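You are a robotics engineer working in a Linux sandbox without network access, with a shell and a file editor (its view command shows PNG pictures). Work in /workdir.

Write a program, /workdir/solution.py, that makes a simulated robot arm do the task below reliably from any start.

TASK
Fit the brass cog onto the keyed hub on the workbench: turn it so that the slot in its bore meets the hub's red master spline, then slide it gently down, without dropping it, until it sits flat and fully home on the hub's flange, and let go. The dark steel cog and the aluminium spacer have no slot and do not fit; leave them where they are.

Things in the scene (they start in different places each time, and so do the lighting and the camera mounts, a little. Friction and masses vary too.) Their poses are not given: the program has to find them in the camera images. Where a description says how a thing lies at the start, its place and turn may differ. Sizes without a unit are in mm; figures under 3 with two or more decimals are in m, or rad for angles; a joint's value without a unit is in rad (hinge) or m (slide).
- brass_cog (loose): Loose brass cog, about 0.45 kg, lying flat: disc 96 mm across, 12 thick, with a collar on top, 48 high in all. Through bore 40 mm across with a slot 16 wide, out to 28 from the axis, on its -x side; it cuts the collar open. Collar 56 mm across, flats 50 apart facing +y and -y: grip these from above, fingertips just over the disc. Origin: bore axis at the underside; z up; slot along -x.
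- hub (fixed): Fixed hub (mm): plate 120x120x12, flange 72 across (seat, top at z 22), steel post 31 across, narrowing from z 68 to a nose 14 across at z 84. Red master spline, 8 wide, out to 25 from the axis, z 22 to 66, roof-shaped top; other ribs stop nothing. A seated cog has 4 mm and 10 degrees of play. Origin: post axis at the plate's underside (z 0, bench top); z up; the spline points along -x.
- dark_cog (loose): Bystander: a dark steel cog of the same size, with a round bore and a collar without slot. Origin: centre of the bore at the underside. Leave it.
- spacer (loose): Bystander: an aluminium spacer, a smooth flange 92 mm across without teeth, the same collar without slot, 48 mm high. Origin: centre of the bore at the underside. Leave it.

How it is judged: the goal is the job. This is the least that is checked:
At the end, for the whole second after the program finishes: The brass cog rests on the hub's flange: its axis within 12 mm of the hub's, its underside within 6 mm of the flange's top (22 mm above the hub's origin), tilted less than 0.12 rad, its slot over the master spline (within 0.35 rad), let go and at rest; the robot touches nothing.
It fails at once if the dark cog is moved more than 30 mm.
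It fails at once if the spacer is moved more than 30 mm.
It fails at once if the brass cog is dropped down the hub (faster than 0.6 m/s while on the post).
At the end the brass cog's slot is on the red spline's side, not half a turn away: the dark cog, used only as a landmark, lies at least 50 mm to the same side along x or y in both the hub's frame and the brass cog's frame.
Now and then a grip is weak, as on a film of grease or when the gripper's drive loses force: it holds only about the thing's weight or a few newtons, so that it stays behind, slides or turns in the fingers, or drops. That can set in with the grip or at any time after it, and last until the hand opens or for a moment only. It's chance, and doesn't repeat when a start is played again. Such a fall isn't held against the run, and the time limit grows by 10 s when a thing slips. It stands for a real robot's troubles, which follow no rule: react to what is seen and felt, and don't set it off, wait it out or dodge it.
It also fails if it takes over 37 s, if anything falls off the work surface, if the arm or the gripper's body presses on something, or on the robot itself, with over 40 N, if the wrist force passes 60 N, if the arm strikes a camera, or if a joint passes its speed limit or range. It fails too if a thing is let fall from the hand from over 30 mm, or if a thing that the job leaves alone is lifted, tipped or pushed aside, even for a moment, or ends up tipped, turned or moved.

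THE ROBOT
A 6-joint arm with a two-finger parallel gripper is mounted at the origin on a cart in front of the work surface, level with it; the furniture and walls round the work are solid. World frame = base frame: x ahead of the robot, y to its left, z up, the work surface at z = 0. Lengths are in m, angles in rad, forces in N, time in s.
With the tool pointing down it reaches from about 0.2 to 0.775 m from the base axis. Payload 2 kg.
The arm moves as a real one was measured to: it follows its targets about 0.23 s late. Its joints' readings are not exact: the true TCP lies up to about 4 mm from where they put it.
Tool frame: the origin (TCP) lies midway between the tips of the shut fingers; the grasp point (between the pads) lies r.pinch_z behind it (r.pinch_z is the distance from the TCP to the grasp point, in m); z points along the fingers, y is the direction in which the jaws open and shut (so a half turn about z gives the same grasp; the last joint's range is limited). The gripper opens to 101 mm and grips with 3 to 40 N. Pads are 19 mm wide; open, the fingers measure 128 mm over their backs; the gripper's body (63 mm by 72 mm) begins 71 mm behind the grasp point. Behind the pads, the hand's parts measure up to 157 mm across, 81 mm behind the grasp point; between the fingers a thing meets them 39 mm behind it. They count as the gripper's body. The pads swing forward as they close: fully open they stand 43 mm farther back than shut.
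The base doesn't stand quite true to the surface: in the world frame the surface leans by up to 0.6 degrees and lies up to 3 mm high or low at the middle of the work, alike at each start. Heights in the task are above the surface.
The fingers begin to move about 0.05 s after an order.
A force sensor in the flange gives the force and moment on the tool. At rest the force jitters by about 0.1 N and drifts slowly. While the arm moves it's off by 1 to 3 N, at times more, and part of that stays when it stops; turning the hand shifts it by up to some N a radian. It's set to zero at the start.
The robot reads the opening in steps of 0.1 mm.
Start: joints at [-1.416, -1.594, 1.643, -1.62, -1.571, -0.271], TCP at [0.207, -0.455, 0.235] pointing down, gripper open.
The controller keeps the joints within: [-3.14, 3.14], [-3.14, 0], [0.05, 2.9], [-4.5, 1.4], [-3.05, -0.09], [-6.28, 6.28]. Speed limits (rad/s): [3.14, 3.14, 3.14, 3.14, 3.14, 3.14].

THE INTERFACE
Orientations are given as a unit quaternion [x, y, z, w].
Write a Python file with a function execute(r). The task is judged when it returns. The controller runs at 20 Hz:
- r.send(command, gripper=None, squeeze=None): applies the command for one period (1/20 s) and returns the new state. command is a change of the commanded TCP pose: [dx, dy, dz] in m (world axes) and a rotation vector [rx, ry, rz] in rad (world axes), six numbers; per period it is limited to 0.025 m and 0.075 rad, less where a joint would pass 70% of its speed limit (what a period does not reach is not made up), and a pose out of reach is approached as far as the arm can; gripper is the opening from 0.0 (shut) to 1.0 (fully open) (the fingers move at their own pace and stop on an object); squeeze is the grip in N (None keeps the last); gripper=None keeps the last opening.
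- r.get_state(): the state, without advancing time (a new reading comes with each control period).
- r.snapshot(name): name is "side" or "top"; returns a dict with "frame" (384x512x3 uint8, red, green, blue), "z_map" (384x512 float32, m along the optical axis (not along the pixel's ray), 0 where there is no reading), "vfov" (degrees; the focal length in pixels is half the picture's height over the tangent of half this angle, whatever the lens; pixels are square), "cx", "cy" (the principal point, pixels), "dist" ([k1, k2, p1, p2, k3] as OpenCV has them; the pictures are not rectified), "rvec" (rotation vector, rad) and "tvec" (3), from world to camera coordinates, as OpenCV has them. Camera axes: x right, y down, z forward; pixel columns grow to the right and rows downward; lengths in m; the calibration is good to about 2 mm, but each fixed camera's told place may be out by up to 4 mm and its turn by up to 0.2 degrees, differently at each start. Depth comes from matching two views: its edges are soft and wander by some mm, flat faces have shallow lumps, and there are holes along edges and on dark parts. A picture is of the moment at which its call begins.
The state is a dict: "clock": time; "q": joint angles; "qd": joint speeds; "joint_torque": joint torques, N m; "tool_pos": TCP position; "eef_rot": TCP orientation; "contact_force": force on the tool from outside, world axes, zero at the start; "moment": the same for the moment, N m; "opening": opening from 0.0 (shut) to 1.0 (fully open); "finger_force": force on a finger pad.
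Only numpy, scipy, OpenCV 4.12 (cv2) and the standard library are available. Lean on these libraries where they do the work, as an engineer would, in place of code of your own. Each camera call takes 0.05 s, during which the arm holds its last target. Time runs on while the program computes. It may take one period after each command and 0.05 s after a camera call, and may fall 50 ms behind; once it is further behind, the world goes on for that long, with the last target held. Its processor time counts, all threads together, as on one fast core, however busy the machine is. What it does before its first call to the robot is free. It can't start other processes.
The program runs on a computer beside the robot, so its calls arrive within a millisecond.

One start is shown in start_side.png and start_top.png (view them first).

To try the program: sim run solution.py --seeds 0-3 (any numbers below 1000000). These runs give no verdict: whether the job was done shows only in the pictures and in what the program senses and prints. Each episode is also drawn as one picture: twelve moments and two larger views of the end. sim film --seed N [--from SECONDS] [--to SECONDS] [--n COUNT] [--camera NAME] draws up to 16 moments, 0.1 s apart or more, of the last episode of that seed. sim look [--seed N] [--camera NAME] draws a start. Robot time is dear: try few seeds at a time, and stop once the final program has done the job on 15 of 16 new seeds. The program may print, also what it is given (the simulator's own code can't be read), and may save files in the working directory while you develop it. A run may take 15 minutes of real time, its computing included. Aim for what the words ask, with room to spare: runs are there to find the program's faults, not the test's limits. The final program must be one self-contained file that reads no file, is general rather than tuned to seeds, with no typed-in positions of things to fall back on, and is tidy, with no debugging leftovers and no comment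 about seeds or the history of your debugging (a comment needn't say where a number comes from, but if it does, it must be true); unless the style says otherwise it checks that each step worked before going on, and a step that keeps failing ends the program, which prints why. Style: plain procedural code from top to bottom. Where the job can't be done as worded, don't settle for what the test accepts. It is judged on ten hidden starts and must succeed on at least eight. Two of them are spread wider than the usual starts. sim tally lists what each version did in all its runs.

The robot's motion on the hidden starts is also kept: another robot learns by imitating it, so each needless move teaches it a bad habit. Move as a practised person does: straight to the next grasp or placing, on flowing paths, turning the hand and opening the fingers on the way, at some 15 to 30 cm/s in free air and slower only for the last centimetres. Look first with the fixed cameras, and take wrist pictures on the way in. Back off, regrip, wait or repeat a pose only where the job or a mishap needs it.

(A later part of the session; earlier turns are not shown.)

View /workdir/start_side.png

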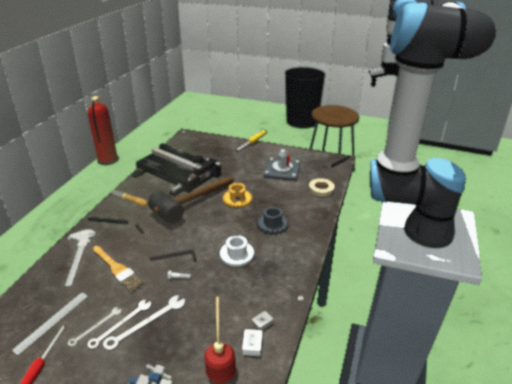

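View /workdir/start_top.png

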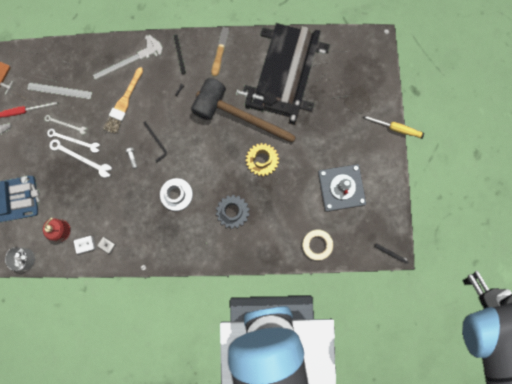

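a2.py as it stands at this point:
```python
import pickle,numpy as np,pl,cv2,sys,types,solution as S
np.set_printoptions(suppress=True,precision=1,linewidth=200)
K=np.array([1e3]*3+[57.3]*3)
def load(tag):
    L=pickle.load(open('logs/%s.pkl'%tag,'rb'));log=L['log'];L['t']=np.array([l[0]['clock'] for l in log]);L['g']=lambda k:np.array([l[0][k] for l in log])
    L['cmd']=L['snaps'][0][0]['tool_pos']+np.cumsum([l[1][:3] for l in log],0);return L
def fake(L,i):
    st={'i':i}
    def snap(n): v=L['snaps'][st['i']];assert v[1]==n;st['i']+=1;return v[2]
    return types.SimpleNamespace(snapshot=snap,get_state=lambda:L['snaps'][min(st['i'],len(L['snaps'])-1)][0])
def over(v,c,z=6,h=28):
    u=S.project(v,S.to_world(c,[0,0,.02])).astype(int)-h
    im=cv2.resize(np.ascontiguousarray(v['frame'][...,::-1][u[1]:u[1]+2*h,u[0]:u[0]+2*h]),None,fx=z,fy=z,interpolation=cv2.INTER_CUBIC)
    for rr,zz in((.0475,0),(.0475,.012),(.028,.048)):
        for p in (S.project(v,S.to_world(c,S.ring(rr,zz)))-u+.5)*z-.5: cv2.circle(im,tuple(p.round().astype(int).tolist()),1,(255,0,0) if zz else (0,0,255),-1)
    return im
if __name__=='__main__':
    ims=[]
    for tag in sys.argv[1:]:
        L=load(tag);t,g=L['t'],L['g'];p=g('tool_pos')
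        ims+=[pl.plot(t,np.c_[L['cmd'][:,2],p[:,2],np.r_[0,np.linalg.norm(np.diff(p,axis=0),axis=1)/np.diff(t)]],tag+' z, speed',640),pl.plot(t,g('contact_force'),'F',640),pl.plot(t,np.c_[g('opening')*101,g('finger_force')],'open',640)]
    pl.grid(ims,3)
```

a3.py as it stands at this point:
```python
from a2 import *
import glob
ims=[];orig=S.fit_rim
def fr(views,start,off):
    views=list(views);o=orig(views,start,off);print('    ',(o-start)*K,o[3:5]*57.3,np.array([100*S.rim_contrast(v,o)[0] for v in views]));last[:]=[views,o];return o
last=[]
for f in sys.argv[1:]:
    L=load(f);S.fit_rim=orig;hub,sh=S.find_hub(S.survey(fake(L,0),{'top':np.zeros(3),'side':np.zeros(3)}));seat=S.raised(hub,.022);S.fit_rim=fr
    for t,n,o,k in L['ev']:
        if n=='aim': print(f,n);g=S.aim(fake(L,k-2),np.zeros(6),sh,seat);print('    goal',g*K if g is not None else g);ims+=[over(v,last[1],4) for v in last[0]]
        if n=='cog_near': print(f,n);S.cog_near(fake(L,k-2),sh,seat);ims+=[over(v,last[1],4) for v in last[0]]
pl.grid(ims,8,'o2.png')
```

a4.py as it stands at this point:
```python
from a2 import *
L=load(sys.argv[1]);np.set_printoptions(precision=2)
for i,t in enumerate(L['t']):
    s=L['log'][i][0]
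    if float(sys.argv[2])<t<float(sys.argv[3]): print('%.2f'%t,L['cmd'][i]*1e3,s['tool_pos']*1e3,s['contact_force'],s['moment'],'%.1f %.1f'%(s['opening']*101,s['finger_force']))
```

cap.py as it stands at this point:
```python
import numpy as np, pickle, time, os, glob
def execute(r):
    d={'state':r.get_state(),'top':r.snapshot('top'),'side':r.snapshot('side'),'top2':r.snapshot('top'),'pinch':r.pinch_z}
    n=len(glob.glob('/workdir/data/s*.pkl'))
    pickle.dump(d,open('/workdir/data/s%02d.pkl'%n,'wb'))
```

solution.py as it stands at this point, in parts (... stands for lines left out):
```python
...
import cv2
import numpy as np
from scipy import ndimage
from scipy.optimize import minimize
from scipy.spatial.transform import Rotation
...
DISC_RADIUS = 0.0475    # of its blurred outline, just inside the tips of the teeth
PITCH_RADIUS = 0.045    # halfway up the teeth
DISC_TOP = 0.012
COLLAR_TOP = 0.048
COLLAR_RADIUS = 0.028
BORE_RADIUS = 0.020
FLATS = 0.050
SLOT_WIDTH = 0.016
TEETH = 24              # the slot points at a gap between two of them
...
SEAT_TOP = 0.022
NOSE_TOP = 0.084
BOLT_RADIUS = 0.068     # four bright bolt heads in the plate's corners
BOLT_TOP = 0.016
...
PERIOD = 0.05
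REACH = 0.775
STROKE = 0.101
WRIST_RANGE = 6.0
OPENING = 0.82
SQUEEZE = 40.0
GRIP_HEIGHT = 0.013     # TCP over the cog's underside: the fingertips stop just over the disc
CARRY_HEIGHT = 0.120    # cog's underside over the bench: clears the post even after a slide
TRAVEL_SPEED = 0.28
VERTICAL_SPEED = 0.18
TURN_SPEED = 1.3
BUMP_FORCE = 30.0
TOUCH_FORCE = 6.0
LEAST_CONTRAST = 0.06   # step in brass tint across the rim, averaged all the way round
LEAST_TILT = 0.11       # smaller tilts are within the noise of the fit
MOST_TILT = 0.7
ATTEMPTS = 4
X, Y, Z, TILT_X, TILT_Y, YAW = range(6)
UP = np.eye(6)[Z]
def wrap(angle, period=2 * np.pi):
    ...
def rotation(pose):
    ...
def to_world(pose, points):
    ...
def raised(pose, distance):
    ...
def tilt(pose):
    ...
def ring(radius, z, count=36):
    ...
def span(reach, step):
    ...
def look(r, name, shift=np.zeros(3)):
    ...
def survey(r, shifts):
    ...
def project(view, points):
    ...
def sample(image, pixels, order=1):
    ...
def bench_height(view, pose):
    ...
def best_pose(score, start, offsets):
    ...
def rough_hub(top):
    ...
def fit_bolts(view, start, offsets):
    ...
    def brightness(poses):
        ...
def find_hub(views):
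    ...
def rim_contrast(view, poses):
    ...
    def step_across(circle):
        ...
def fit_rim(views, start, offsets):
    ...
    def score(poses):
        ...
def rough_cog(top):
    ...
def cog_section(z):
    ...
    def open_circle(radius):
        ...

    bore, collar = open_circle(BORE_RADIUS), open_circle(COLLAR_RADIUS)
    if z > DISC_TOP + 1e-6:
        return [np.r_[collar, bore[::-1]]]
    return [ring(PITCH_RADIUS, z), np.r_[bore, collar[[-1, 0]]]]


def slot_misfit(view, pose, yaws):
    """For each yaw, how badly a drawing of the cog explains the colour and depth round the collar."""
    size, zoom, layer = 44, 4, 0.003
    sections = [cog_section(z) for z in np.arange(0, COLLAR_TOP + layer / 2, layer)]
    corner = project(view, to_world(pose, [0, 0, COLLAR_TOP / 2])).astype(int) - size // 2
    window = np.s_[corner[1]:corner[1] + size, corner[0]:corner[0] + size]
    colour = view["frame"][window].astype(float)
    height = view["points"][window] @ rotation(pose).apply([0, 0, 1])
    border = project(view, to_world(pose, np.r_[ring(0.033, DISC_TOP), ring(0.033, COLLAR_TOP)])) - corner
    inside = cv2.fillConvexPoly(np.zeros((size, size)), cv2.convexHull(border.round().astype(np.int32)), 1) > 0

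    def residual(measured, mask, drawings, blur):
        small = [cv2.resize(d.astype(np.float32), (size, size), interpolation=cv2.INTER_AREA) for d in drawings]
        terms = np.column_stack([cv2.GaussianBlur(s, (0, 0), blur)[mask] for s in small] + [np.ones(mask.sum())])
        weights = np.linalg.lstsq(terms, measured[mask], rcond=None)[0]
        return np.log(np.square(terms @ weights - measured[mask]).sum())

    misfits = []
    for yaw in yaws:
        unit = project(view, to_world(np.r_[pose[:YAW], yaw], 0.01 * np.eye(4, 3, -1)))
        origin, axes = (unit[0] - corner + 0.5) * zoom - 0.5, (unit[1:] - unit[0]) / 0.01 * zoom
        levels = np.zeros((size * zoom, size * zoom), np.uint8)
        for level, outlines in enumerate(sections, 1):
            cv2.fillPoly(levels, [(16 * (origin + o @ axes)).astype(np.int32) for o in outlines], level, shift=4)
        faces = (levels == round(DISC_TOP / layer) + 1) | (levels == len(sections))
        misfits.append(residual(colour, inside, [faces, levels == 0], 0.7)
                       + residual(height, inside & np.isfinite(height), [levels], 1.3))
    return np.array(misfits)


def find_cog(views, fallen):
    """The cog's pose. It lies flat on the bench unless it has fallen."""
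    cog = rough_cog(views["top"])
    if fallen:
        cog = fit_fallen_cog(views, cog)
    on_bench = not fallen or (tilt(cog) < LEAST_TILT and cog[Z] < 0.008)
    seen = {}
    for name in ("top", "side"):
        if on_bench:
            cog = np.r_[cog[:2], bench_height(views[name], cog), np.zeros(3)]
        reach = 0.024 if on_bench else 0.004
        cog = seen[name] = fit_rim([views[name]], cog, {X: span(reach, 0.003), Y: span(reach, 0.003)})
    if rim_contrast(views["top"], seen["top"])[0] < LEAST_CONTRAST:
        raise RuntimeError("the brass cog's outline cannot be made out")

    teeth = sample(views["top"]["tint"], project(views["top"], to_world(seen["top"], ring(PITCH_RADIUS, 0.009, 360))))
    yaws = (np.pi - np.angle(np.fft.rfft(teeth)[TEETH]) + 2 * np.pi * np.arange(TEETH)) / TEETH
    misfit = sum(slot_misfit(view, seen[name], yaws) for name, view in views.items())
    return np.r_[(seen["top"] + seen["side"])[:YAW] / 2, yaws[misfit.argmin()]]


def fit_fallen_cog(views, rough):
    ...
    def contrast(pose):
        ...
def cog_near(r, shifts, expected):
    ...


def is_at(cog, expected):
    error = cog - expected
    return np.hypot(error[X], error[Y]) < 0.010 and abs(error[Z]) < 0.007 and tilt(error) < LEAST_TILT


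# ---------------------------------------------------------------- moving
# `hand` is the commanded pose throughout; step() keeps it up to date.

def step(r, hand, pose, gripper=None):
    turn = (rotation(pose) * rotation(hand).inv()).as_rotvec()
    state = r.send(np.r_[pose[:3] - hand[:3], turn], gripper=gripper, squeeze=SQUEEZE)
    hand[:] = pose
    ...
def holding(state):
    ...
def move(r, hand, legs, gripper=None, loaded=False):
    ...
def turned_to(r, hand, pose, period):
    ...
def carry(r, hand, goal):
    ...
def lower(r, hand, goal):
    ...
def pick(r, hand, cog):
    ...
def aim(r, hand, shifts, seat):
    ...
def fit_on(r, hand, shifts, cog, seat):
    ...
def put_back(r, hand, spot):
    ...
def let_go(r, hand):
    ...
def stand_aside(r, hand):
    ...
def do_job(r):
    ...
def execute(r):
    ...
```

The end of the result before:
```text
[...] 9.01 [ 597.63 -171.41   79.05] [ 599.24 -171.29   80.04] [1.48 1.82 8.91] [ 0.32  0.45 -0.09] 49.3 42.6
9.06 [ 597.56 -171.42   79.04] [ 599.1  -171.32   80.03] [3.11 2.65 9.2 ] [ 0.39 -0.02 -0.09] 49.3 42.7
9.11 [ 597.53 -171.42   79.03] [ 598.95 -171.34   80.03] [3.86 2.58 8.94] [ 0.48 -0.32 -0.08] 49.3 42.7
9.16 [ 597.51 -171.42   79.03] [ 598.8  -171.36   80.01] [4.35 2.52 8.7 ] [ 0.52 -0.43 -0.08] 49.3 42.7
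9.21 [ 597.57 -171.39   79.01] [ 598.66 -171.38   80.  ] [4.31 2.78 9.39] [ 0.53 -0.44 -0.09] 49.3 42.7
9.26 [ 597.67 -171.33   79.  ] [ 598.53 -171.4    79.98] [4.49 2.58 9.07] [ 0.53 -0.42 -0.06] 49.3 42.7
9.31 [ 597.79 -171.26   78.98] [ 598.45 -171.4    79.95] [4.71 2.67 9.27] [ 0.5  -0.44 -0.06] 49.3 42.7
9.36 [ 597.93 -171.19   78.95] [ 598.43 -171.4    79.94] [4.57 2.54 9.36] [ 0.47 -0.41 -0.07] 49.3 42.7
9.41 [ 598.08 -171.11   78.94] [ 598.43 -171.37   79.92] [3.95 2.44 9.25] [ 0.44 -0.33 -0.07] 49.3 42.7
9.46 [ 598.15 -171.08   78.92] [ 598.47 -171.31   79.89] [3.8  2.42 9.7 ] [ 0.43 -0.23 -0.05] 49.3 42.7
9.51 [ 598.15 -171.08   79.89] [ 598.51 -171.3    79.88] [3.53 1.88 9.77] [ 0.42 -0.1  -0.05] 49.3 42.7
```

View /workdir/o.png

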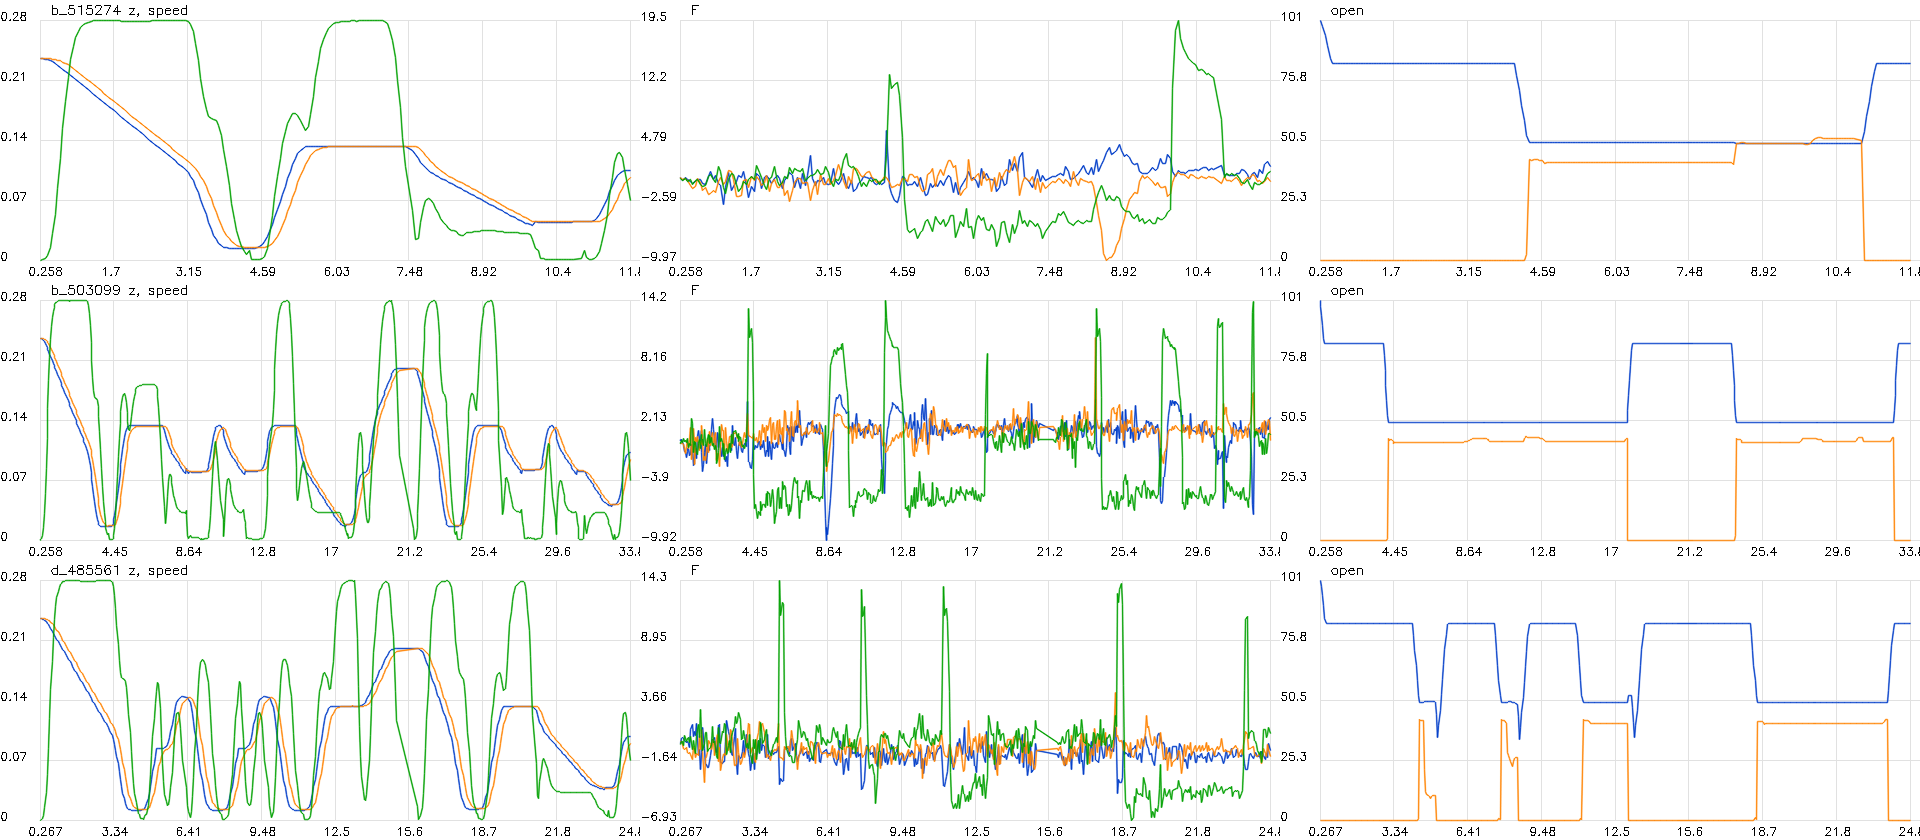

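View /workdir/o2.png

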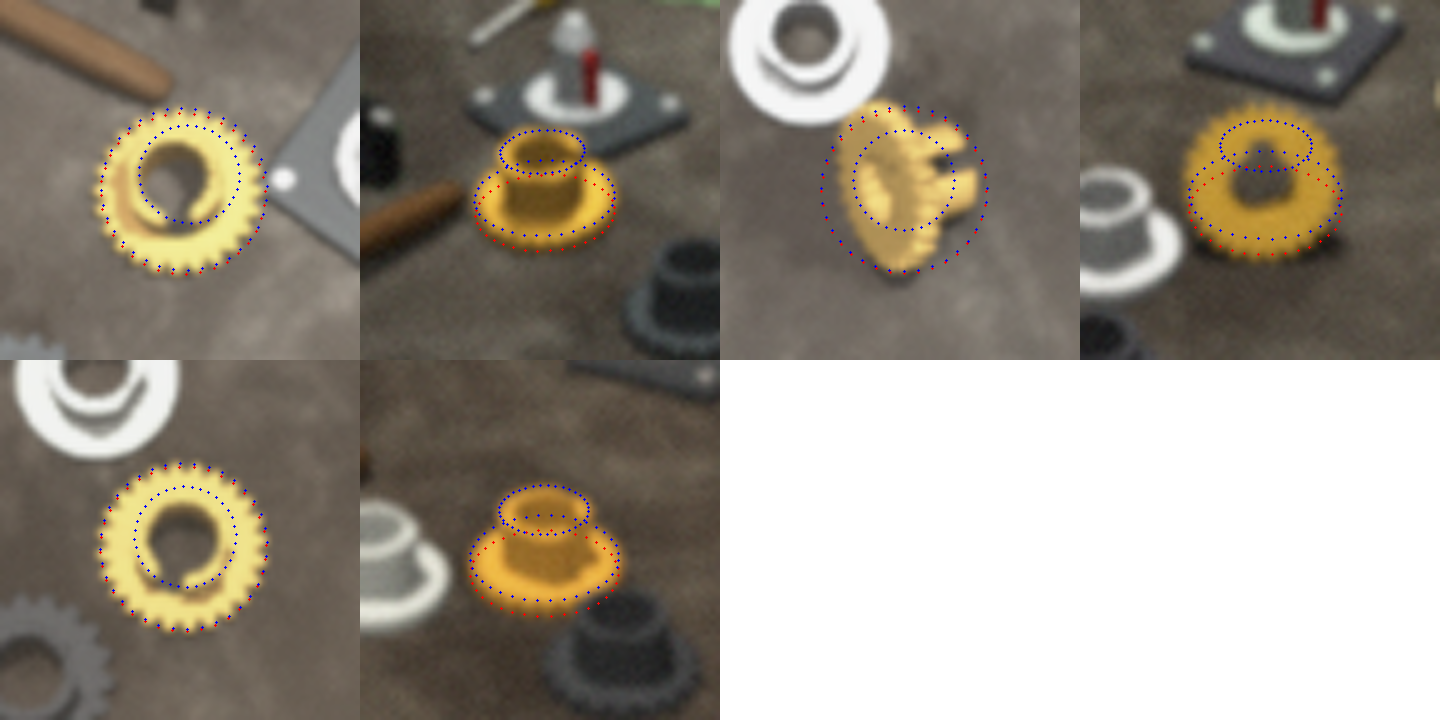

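```bash
cd /workdir; cat > t5.py <<'E'
from a2 import *
import glob,inspect
src=inspect.getsource(S.slot_misfit).replace('''misfits.append(residual(colour, inside, [faces, levels == 0], 0.7)
                       + residual(height, inside & np.isfinite(height), [levels], 1.3))''','''misfits.append([residual(colour, inside, [faces, levels == 0], 0.7),residual(height, inside & np.isfinite(height), [levels], 1.3),residual(view['tint'][window], inside, [faces,levels == 0], 1.0)])''')
ns=dict(vars(S));exec(src,ns);rec=[]
def sm(v,p,y): e=ns['slot_misfit'](v,p,y);rec.append((y,e));return e[:,:2].sum(1)
S.slot_misfit=sm
Z0={'top':np.zeros(3),'side':np.zeros(3)}
def show(name,v,fallen,fix=0):
    rec.clear();c=S.find_cog(v,fallen);y=rec[0][0];E=np.hstack([rec[0][1],rec[1][1]]);k=(np.argmin(abs(y-c[5]))+fix)%24;E=E-E[k]
    np.set_printoptions(precision=2);print(name,'%4.0f'%np.degrees(y[k]),E[k-1],E[(k+1)%24],'%.2f'%np.sort(E[:,[0,1,3,4]].sum(1))[[0,1]].sum());ALL.append(np.roll(E,-k,0))
ALL=[]
for f in sorted(glob.glob('data/s*.pkl')):
    d=pickle.load(open(f,'rb'));show(f[5:8],S.survey(types.SimpleNamespace(snapshot=d.get),Z0),False)
for f in sorted(glob.glob('logs/[b-z]*.pkl')):
    L=load(f[5:-4]);v=S.survey(fake(L,0),Z0);show(f[5:-4],v,False)
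for tag,fix in(('d_499057',1),('d_485561',0),('b_503099',0)):
    L=load(tag);hub,sh=S.find_hub(S.survey(fake(L,0),Z0));k=[i for i,x in enumerate(L['snaps']) if x[0]['tool_pos'][2]>.17 and i>1][0];show(tag,S.survey(fake(L,k),sh),True,fix)
np.save('yaw.npy',ALL)
E
python3 t5.py; python3 a3.py b_503099 | head -24
```

View /workdir/o2.png

```text
s00   79 [0.6  0.47 1.25 0.63 0.65 1.86] [0.4  0.07 0.64 0.65 0.75 1.98] 1.87
s01  172 [0.27 0.25 1.29 0.14 0.26 0.86] [0.19 0.12 0.99 0.13 0.08 0.39] 0.53
s02   67 [0.29 0.43 1.48 0.15 0.4  0.75] [0.32 0.51 1.23 0.23 0.56 1.47] 1.27
s03  171 [0.39 0.28 0.52 0.13 0.13 0.73] [0.28 0.13 0.   0.05 0.   0.37] 0.46
s04  106 [0.65 0.19 0.96 0.52 0.44 1.49] [0.54 0.22 0.28 0.54 0.54 1.72] 1.80
s05  336 [0.52 0.43 1.41 0.1  0.21 1.1 ] [ 0.49  0.51  1.66  0.19 -0.01  0.13] 1.17
s06  268 [0.54 0.31 0.48 0.24 0.15 0.39] [0.83 0.39 1.15 0.37 0.46 1.58] 1.23
s07  224 [ 0.03  0.39  0.57  0.07 -0.08  0.2 ] [0.18 0.18 0.41 0.07 0.18 0.35] 0.41
s08  232 [0.25 0.08 0.77 0.22 0.19 0.27] [0.08 0.45 0.43 0.13 0.89 1.32] 0.74
s09  309 [0.54 0.24 1.29 0.36 0.72 1.  ] [0.76 0.29 1.84 0.13 0.58 0.29] 1.76
s10  272 [0.1  0.21 0.58 0.09 0.24 0.41] [0.23 0.13 0.56 0.14 0.81 1.21] 0.64
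b_486815   38 [1.08 0.45 1.96 0.07 0.05 0.43] [ 1.09  0.09  1.75  0.14 -0.06  0.55] 1.26
b_503099  110 [0.8  0.44 0.57 0.49 0.64 1.53] [ 0.79 -0.03  0.06  0.5   0.01  1.52] 1.28
b_515274  272 [0.1  0.21 0.58 0.09 0.23 0.41] [0.23 0.13 0.56 0.14 0.81 1.21] 0.63
c_512893   88 [0.64 0.39 1.18 0.23 0.56 1.62] [0.42 0.25 0.3  0.21 0.24 1.52] 1.12
d_485561  355 [0.65 0.11 0.65 0.16 0.24 0.9 ] [0.71 0.52 1.38 0.2  0.02 0.23] 1.15
d_492695    2 [ 0.59 -0.06  0.99  0.12  0.13  0.2 ] [ 0.7   0.47  1.02  0.15 -0.03  0.43] 0.78
d_499057   91 [0.74 0.1  1.14 0.3  0.54 1.48] [0.74 0.28 0.67 0.35 0.42 1.63] 1.68
d_499057    6 [-0.07 -0.25 -0.3   0.03  0.03  0.04] [ 0.21  0.28  0.4   0.02  0.12 -0.01] -0.26
d_485561  341 [0.66 0.54 1.42 0.02 0.14 0.63] [ 0.45  0.45  1.41  0.12 -0.07  0.05] 0.94
b_503099  334 [0.52 0.39 0.27 0.06 0.31 1.15] [0.81 0.08 0.88 0.2  0.04 0.1 ] 1.13
b_503099 aim
     [ 0.4 -0.   0.   0.   0.   0. ] [0. 0.] [ 0.9 20.3]
     [-1.4  0.   0.2  2.4 -6.   0. ] [ 2.4 -6. ] [ 0.9 21.7]
    goal [ 592.9 -168.4   38.8   -2.4    6.     0. ]
b_503099 aim
     [-2.1 -1.2 -0.7  0.   0.   0. ] [0. 0.] [ 0.  18.2]
     [-2.1  0.9 -0.8  2.3  5.7  0. ] [2.3 5.7] [ 0.  19.3]
    goal [ 592.6 -167.7   40.     0.     0.     0. ]
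b_503099 aim
     [ 0.1 -0.   0.1  0.   0.   0. ] [0. 0.] [ 0.2 21. ]
     [-0.5 -0.4  0.   1.  -3.8  0. ] [ 1.  -3.8] [ 0.2 21.6]
    goal [ 590.5 -168.9   39.1    0.     0.     0. ]
b_503099 aim
     [-3.2  0.4 -0.6  0.   0.   0. ] [0. 0.] [ 1.2 19.3]
     [-0.5  1.2 -0.5  6.3  0.4  0. ] [6.3 0.4] [ 1.3 20.4]
    goal [ 594.1 -168.9   40.5   -6.3   -0.4    0. ]
b_503099 aim
     [ 0.4 -0.6  0.2  0.   0.   0. ] [0. 0.] [ 1.  19.8]
     [ 0.4 -0.1  0.   0.5 -5.3  0. ] [ 0.5 -5.3] [ 1.  21.2]
    goal [ 590.1 -168.4   39.1    0.     0.     0. ]
b_503099 aim
     [-1.4  0.  -0.5  0.   0.   0. ] [0. 0.] [ 1.2 19.8]
     [-0.6  0.4 -0.2  2.1 -1.1  0. ] [ 2.1 -1.1] [ 1.3 20.1]
    goal [ 592.  -169.    39.8    0.     0.     0. ]
```

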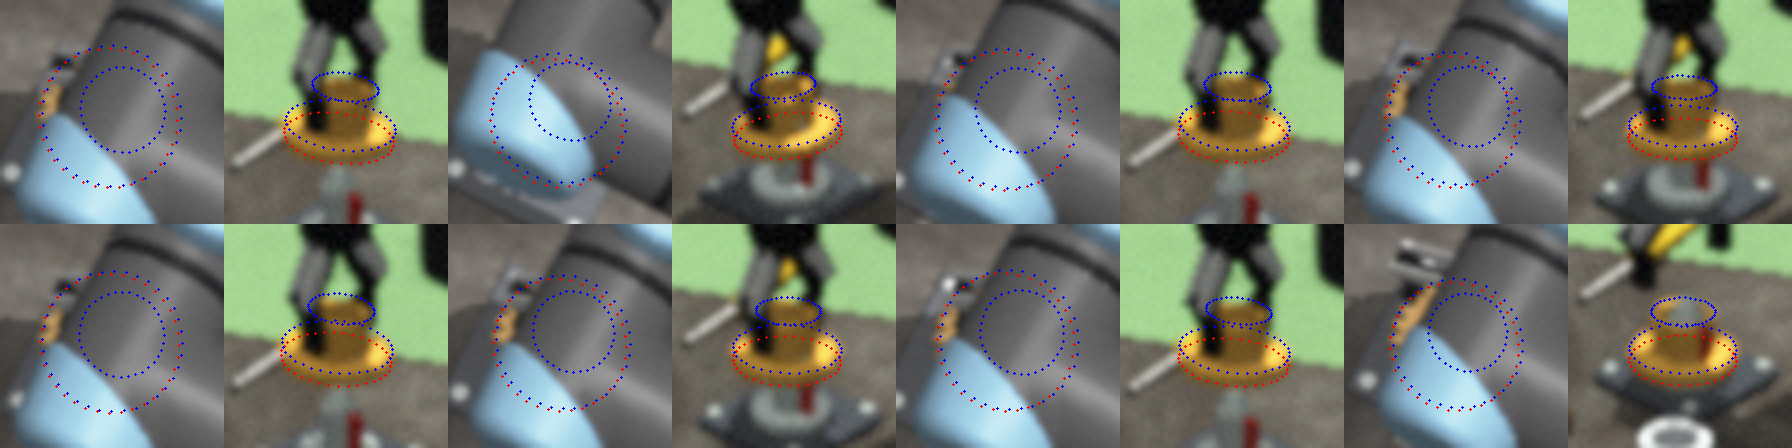

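```bash
cd /workdir; cat > t6.py <<'E'
from a2 import *
Z0={'top':np.zeros(3),'side':np.zeros(3)}
L=load('d_499057');hub,sh=S.find_hub(S.survey(fake(L,0),Z0));k=[i for i,x in enumerate(L['snaps']) if x[0]['tool_pos'][2]>.17 and i>1][0];v=S.survey(fake(L,k),sh)
f=S.fit_fallen_cog(v,S.rough_cog(v['top']));print(f*K);c=S.find_cog(v,True)
ims=[over(x,f,10,24) for x in v.values()]
u=S.project(v['top'],S.to_world(f,[0,0,.02])).astype(int)-24;h=v['top']['points'][u[1]:u[1]+48,u[0]:u[0]+48,2]
ims.append(cv2.resize(cv2.applyColorMap(np.clip((np.nan_to_num(h)+.01)/.07*255,0,255).astype('uint8'),cv2.COLORMAP_TURBO),None,fx=10,fy=10,interpolation=0))
for i in range(k+2,len(L['snaps'])):
    if L['snaps'][i][1]=='side': ims.append(over(S.look(fake(L,i),'side',sh['side']),c,10,24))
pl.grid(ims,3)
E
python3 t6.py; python3 a4.py d_499057 12.0 12.6; sim film --seed 15 --from 6.4 --to 12.6 --n 12 --camera side
```

View /workdir/o.png

```text
[603.6 -68.7   7.6  -0.8  -1.    0. ]
12.03 [605.   -72.24  15.89] [604.87 -72.51  25.76] [-0.8  -2.62  0.5 ] [ 0.08 -0.    0.07] 82.8 0.0
12.08 [605.   -72.24  15.88] [604.88 -72.41  22.62] [-0.4  -2.6   0.06] [0.08 0.01 0.09] 82.8 0.0
12.13 [605.   -72.24  15.88] [604.95 -72.37  20.45] [-0.25 -3.14  0.  ] [0.07 0.01 0.07] 82.8 0.0
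12.18 [605.   -72.24  15.88] [604.93 -72.31  18.89] [ 0.58 -3.63  0.42] [ 0.06 -0.    0.08] 77.8 0.0
12.23 [605.   -72.24  15.88] [604.93 -72.28  17.84] [ 0.58 -3.04  0.61] [0.05 0.01 0.06] 71.5 0.0
12.28 [605.   -72.24  15.88] [605.12 -72.01  17.27] [0.69 1.1  3.28] [ 1.08 -0.19  0.1 ] 65.2 1.2
12.33 [605.   -72.24  15.88] [605.15 -72.02  16.88] [-0.14 -0.39  3.05] [ 0.8  -0.13  0.09] 58.8 1.2
12.38 [605.   -72.24  15.88] [605.67 -72.17  17.42] [-3.61  0.89 21.05] [ 0.98  1.38 -0.01] 54.9 34.6
12.43 [605.   -72.24  15.88] [605.91 -72.24  17.59] [-2.45  1.13 18.49] [0.87 0.88 0.08] 54.8 35.2
12.48 [605.   -72.24  15.88] [605.96 -72.25  17.56] [-2.74  1.09 19.1 ] [0.91 1.02 0.08] 54.8 35.4
12.53 [605.   -72.24  15.88] [605.51 -72.24  16.83] [ 0.22 -2.86  0.7 ] [0.08 0.05 0.07] 59.9 0.0
12.58 [605.   -72.24  15.98] [605.07 -72.22  16.2 ] [ 0.15 -2.62  0.92] [0.06 0.05 0.08] 66.2 0.0
picture: /workdir/pics/part_0_15.png
```

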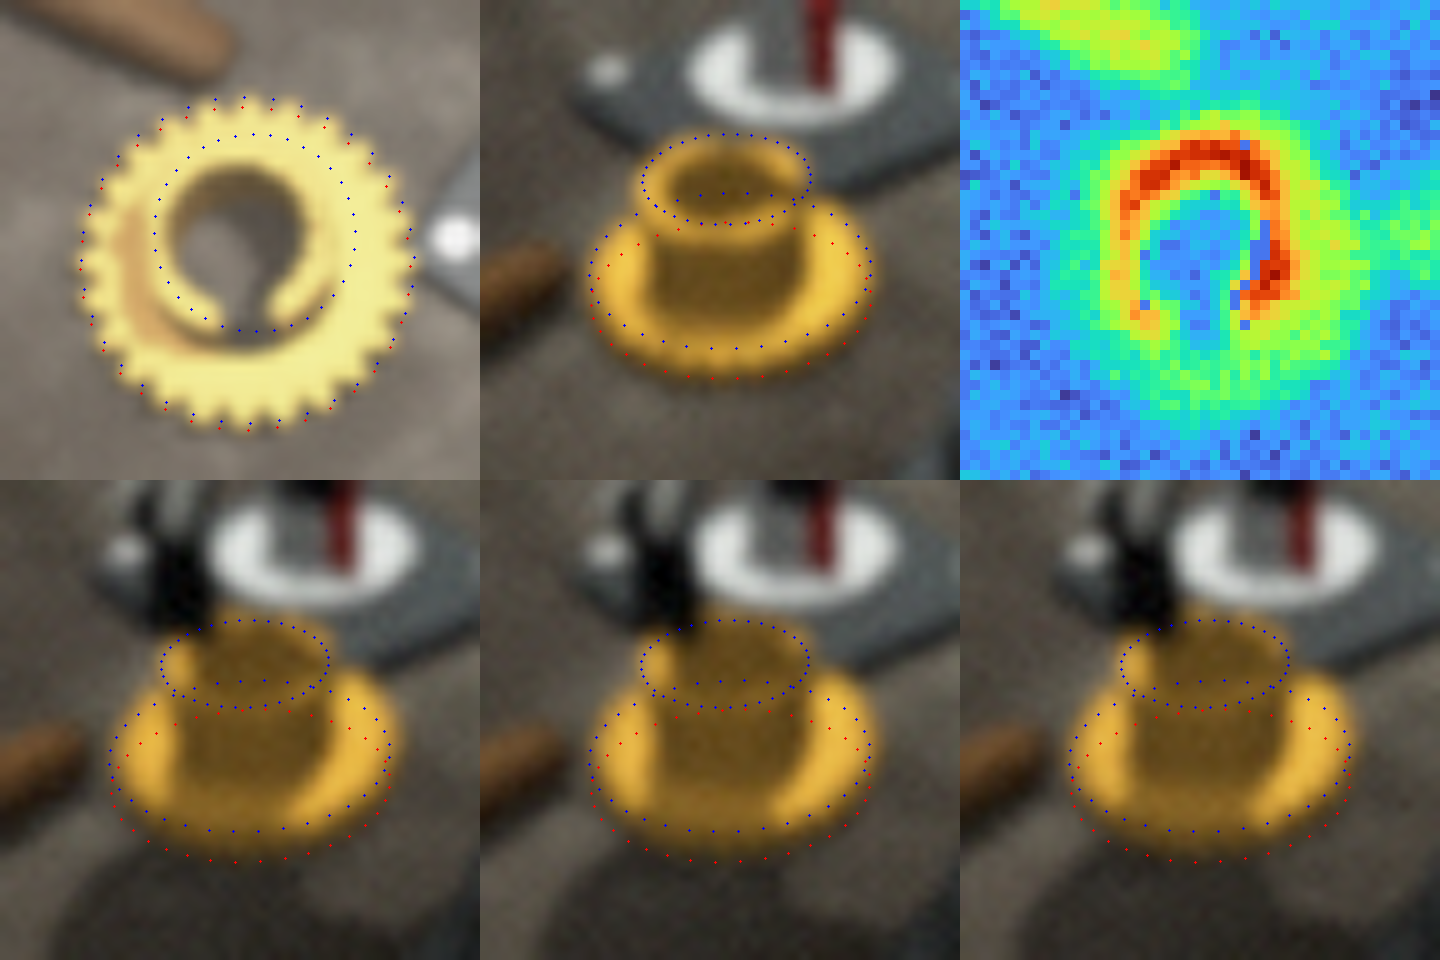

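```bash
cd /workdir; cp solution.py v1.py; python3 - <<'E'
s=open('solution.py').read()
a=s.index('def slot_misfit');b=s.index('# ---------------------------------------------------------------- moving')
s=s[:a]+'''def draw_cog(view, pose, yaws):
    """Draw the cog as the camera would see it at each yaw.

    Returns the window drawn, and for each yaw three pictures of it: where the cog is, where its
    upward faces are, and the height over its underside.
    """
    size, zoom, layer = 48, 4, 0.003
    sections = [cog_section(z) for z in np.arange(0, COLLAR_TOP + layer / 2, layer)]
    corner = project(view, to_world(pose, [0, 0, COLLAR_TOP / 2])).astype(int) - size // 2
    corner = np.clip(corner, 0, np.array(view["z_map"].shape[::-1]) - size)
    drawings = []
    for yaw in yaws:
        unit = project(view, to_world(np.r_[pose[:YAW], yaw], 0.01 * np.eye(4, 3, -1)))
        origin, axes = (unit[0] - corner + 0.5) * zoom - 0.5, (unit[1:] - unit[0]) / 0.01 * zoom
        levels = np.zeros((size * zoom, size * zoom), np.uint8)
        for level, outlines in enumerate(sections, 1):
            cv2.fillPoly(levels, [(16 * (origin + o @ axes)).astype(np.int32) for o in outlines], level, shift=4)
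        faces = (levels == round(DISC_TOP / layer) + 1) | (levels == len(sections))
        sharp = [(levels > 0, 1.0), (faces, 1.0), (layer * (levels.clip(1) - 1), 1.3)]
        drawings.append([cv2.GaussianBlur(cv2.resize(image.astype(np.float32), (size, size), interpolation=cv2.INTER_AREA),
                                          (0, 0), blur) for image, blur in sharp])
    return np.s_[corner[1]:corner[1] + size, corner[0]:corner[0] + size], drawings


def regress(measured, terms, mask):
    """Least-squares weights of the terms and of a constant, and the root mean square of what is left."""
    mask = mask & np.isfinite(measured)
    matrix = np.column_stack([term[mask] for term in terms] + [np.ones(mask.sum())])
    weights = np.linalg.lstsq(matrix, measured[mask], rcond=None)[0]
    return weights, np.std(matrix @ weights - measured[mask])


def slot_misfit(view, pose, yaws):
    """For each yaw, how badly the drawing explains the tint and the depth of the collar and bore."""
    window, drawings = draw_cog(view, pose, yaws)
    height = view["points"][window] @ rotation(pose).apply([0, 0, 1])
    border = project(view, to_world(pose, np.r_[ring(0.033, DISC_TOP), ring(0.033, COLLAR_TOP)]))
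    inside = cv2.fillConvexPoly(np.zeros_like(view["tint"]), cv2.convexHull(border.round().astype(np.int32)), 1)[window] > 0
    return np.array([np.log(regress(view["tint"][window], [cover, faces], inside)[1] * regress(height, [relief], inside)[1])
                     for cover, faces, relief in drawings])


def fit_lean(top, cog):
    """Height and tilt of a cog that may lean on something, if it can still be gripped from above."""
    for _ in range(6):
        cog = fit_rim([top], cog, {X: span(0.015, 0.003), Y: span(0.015, 0.003)})
        window, [(cover, _, relief)] = draw_cog(top, cog, [0.0])
        x, y, z = np.moveaxis((top["points"][window] - cog[:3]) @ rotation(cog).as_matrix(), 2, 0)
        (slope_x, slope_y, rise), misfit = regress(z - relief, [x, y], cover > 0.8)
        cog = raised(cog, rise) + [0, 0, 0, slope_y, -slope_x, 0]
        if not tilt(cog) < MOST_TILT:
            break
    print('LEAN',cog*[1e3,1e3,1e3,57,57,57],misfit*1e3)
    if not (tilt(cog) < MOST_TILT and misfit < 0.011):
        raise RuntimeError("the cog has fallen over, and its collar cannot be gripped from above")
    return cog


def find_cog(views, fallen):
    """The cog's pose. It lies flat on the bench unless it has fallen."""
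    cog = rough_cog(views["top"])
    if fallen:
        cog = fit_lean(views["top"], cog)
    on_bench = not fallen or (tilt(cog) < 0.07 and cog[Z] < bench_height(views["top"], cog) + 0.006)
    seen = {}
    for name in ("top", "side"):
        if on_bench:
            cog = np.r_[cog[:2], bench_height(views[name], cog), np.zeros(3)]
        cog = seen[name] = fit_rim([views[name]], cog, {X: span(0.024, 0.003), Y: span(0.024, 0.003)})
    if rim_contrast(views["top"], seen["top"])[0] < LEAST_CONTRAST:
        raise RuntimeError("the brass cog's outline cannot be made out")

    teeth = sample(views["top"]["tint"], project(views["top"], to_world(seen["top"], ring(PITCH_RADIUS, 0.009, 360))))
    yaws = (np.pi - np.angle(np.fft.rfft(teeth)[TEETH]) + 2 * np.pi * np.arange(TEETH)) / TEETH
    misfit = sum(slot_misfit(view, seen[name], yaws) for name, view in views.items())
    place = (seen["top"] + seen["side"]) / 2 if on_bench else seen["top"]
    return np.r_[place[:YAW], yaws[misfit.argmin()]]


def is_at(cog, expected):
    error = cog - expected
    return np.hypot(error[X], error[Y]) < 0.010 and abs(error[Z]) < 0.007 and tilt(error) < 0.11


def seen_at(r, shifts, expected):
    """Whether the cameras see the cog, past the arm, at the expected pose."""
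    views = {name: look(r, name, shift) for name, shift in shifts.items()}
    cog = fit_rim(views.values(), expected, {X: span(0.012, 0.004), Y: span(0.012, 0.004), Z: span(0.012, 0.004)})
    cog = fit_rim(views.values(), cog, {X: [0], Y: [0], Z: [0], TILT_X: [0], TILT_Y: [0]})
    return rim_contrast(views["side"], cog)[0] > LEAST_CONTRAST and is_at(cog, expected)


'''+s[b:]
open('solution.py','w').write(s)
E
cat > t7.py <<'E'
from a2 import *
import glob,time
Z0={'top':np.zeros(3),'side':np.zeros(3)};ims=[]
def t(name,v,show=False):
    t0=time.process_time()
    try: c=S.find_cog(v,True);print(name,c*K,'%.2f'%(time.process_time()-t0))
    except RuntimeError as e: print(name,e);c=S.rough_cog(v['top'])
    if show: ims.extend(over(x,c,5,32) for x in v.values())
if len(sys.argv)<2:
  for f in sorted(glob.glob('data/s*.pkl')):
    d=pickle.load(open(f,'rb'));t(f,S.survey(types.SimpleNamespace(snapshot=d.get),Z0))
for f in sorted(glob.glob('logs/%s*.pkl'%(sys.argv[1] if len(sys.argv)>1 else ''))):
    L=load(f[5:-4]);hub,sh=S.find_hub(S.survey(fake(L,0),Z0))
    for k in [i for i,x in enumerate(L['snaps']) if x[0]['tool_pos'][2]>.17 and i>1 and x[1]=='top']: t(f,S.survey(fake(L,k),sh),True)
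pl.grid(ims,6)
E
python3 t7.py
```

```text
LEAN [534.3 129.    1.8  -0.3   0.8   0. ] 6.20602898093588
data/s00.pkl [532.3 128.7  -0.7   0.    0.   79.4] 0.09
LEAN [441.8 187.6  -3.1   2.   43.1   0. ] 9.488961823001949
data/s01.pkl the cog has fallen over, and its collar cannot be gripped from above
LEAN [614.  176.2  -1.6  34.4  31.8   0. ] 11.967966992212133
data/s02.pkl the cog has fallen over, and its collar cannot be gripped from above
LEAN [543.9 182.   -7.2   4.5  31.5   0. ] 9.745570348909833
data/s03.pkl [543.1 182.2  -7.2   4.5  31.7 352.7] 0.10
LEAN [489.3   8.1  -8.1   6.9  28.    0. ] 12.202078142817358
data/s04.pkl the cog has fallen over, and its collar cannot be gripped from above
LEAN [537.4 -24.5  -4.5 -28.9  28.3   0. ] 13.606695665683647
data/s05.pkl the cog has fallen over, and its collar cannot be gripped from above
LEAN [516.2  36.8  -1.4  -6.   33.8   0. ] 10.653533675172225
data/s06.pkl [514.8  36.9  -1.4  -6.1  34.   12.1] 0.10
LEAN [536.4 202.4   0.1 -16.5  42.4   0. ] 8.413113659590824
data/s07.pkl the cog has fallen over, and its collar cannot be gripped from above
LEAN [427.4 274.7  -5.7 -18.3  41.8   0. ] 9.442170041407664
data/s08.pkl the cog has fallen over, and its collar cannot be gripped from above
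LEAN [622.3  46.2   1.2 -11.6   4.9   0. ] 10.98485505690913
data/s09.pkl [622.3  46.2   1.2 -11.6   4.9 322.8] 0.08
LEAN [539.6 236.2   0.2  -1.1  12.6   0. ] 9.528453661015424
data/s10.pkl [539.3 236.2   0.2  -1.1  12.7 273.3] 0.09
LEAN [ 547.8 -216.3   25.5  -19.5   13.     0. ] 10.702528497885254
logs/a_491326.pkl [ 547.3 -216.7   25.5  -19.7   13.1   64.8] 0.09
LEAN [561.8 161.4  -0.6  16.4   2.6   0. ] 12.676902763428298
logs/b_503099.pkl the cog has fallen over, and its collar cannot be gripped from above
LEAN [511.1  13.   -1.7  -8.9 -20.3   0. ] 13.052159219150441
logs/d_485561.pkl the cog has fallen over, and its collar cannot be gripped from above
LEAN [484.4  43.2  14.7 -52.    7.6   0. ] 15.927929086074755
logs/d_492695.pkl the cog has fallen over, and its collar cannot be gripped from above
LEAN [603.8 -69.6   8.2 -10.5  -9.1   0. ] 6.4367671445472645
logs/d_499057.pkl [604.  -69.9   8.2 -10.5  -9.2   5.4] 0.08
```

```bash
cd /workdir; python3 - <<'E'
s=open('solution.py').read()
a=s.index('        (slope_x, slope_y, rise)');b=s.index('        raise RuntimeError("the cog has fallen over')
s=s[:a]+'''        disc = (cover > 0.6) & (relief < DISC_TOP + 0.001)
        (slope_x, slope_y, rise), misfit = regress(z - relief, [x, y], disc)
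        cog = raised(cog, rise) + [0, 0, 0, slope_y, -slope_x, 0]
        if not tilt(cog) < 2 * MOST_TILT:
            break
    collar = np.nanmedian(z[relief > 0.028]) - np.nanmedian(z[disc])
    print('LEAN',cog*[1e3,1e3,1e3,57,57,57],misfit*1e3,collar*1e3)
    if not (tilt(cog) < MOST_TILT and collar > 0.012):
'''+s[b:]
open('solution.py','w').write(s)
E
python3 t7.py
```

```text
LEAN [534.1 128.3   2.8  -3.7   0.5   0. ] 3.2210776001826993 22.101443497768734
data/s00.pkl [532.2 128.7  -0.7   0.    0.   79.4] 0.10
LEAN [446.1 187.1   2.9   1.    5.6   0. ] 5.976122843981349 17.65952613952781
data/s01.pkl [446.1 187.1   2.9   1.1   5.6 171.9] 0.09
LEAN [617.5 171.1   5.8   9.    0.6   0. ] 5.292697634712852 14.120187026624818
data/s02.pkl [617.5 171.1   5.8   9.1   0.6  68.1] 0.09
LEAN [547.4 181.4  -1.6   4.1  -0.1   0. ] 4.816386847244884 15.504644980754916
data/s03.pkl [547.4 181.4  -1.6   4.2  -0.1 171.6] 0.09
LEAN [490.    7.7  -3.   -1.    1.7   0. ] 4.03484506043281 20.5734668252388
data/s04.pkl [493.7   3.9  -2.9   0.    0.  105.6] 0.10
LEAN [538.1 -22.    2.7  -4.    3.1   0. ] 3.6639116929598985 19.91419068998254
data/s05.pkl [538.1 -22.    2.7  -4.    3.1 350.9] 0.10
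LEAN [519.3  37.8   3.3   0.3   5.9   0. ] 3.247911357212907 20.747252500981354
data/s06.pkl [519.3  37.8   3.3   0.3   6.  268.4] 0.10
LEAN [541.  204.9   5.6  -2.3  11.6   0. ] 6.386877302404544 15.231117485223885
data/s07.pkl [541.  204.9   5.6  -2.3  11.6 194.2] 0.10
LEAN [432.5 276.    0.5   0.4   7.2   0. ] 5.399552134557375 20.15829399514943
data/s08.pkl [432.5 276.    0.5   0.4   7.3 232.6] 0.09
LEAN [621.9  46.9   4.5  -0.3   0.6   0. ] 3.8874911961974554 20.184907142265672
data/s09.pkl [622.7  47.5   1.6   0.    0.  309. ] 0.10
LEAN [540.5 236.6   2.7   0.3   1.1   0. ] 3.9660217192368585 22.353593656854585
data/s10.pkl [547.7 235.1   0.9   0.    0.  272.4] 0.09
LEAN [ 548.4 -215.3   25.    -1.4    1.6    0. ] 8.239098879231843 27.899919400732394
logs/a_491326.pkl [ 548.4 -215.3   25.    -1.4    1.6   68.1] 0.09
LEAN [561.4 160.2   3.1   4.6  -0.    0. ] 3.9931415994539123 19.70374979955985
logs/b_503099.pkl [561.4 160.2   3.1   4.7  -0.  334.7] 0.09
LEAN [508.6  13.8   1.5  -0.9  -6.7   0. ] 4.423649286864541 17.058832853032072
logs/d_485561.pkl [508.6  13.8   1.5  -0.9  -6.7 341.4] 0.09
LEAN [488.6  45.1   3.9 -42.1  70.7   0. ] 2.5069540564800934 33.11588280109279
logs/d_492695.pkl the cog has fallen over, and its collar cannot be gripped from above
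LEAN [603.4 -69.5   8.   -8.3  -3.6   0. ] 3.3486082135465294 22.251029555835814
logs/d_499057.pkl [603.4 -69.5   8.   -8.4  -3.6   5.4] 0.09
```

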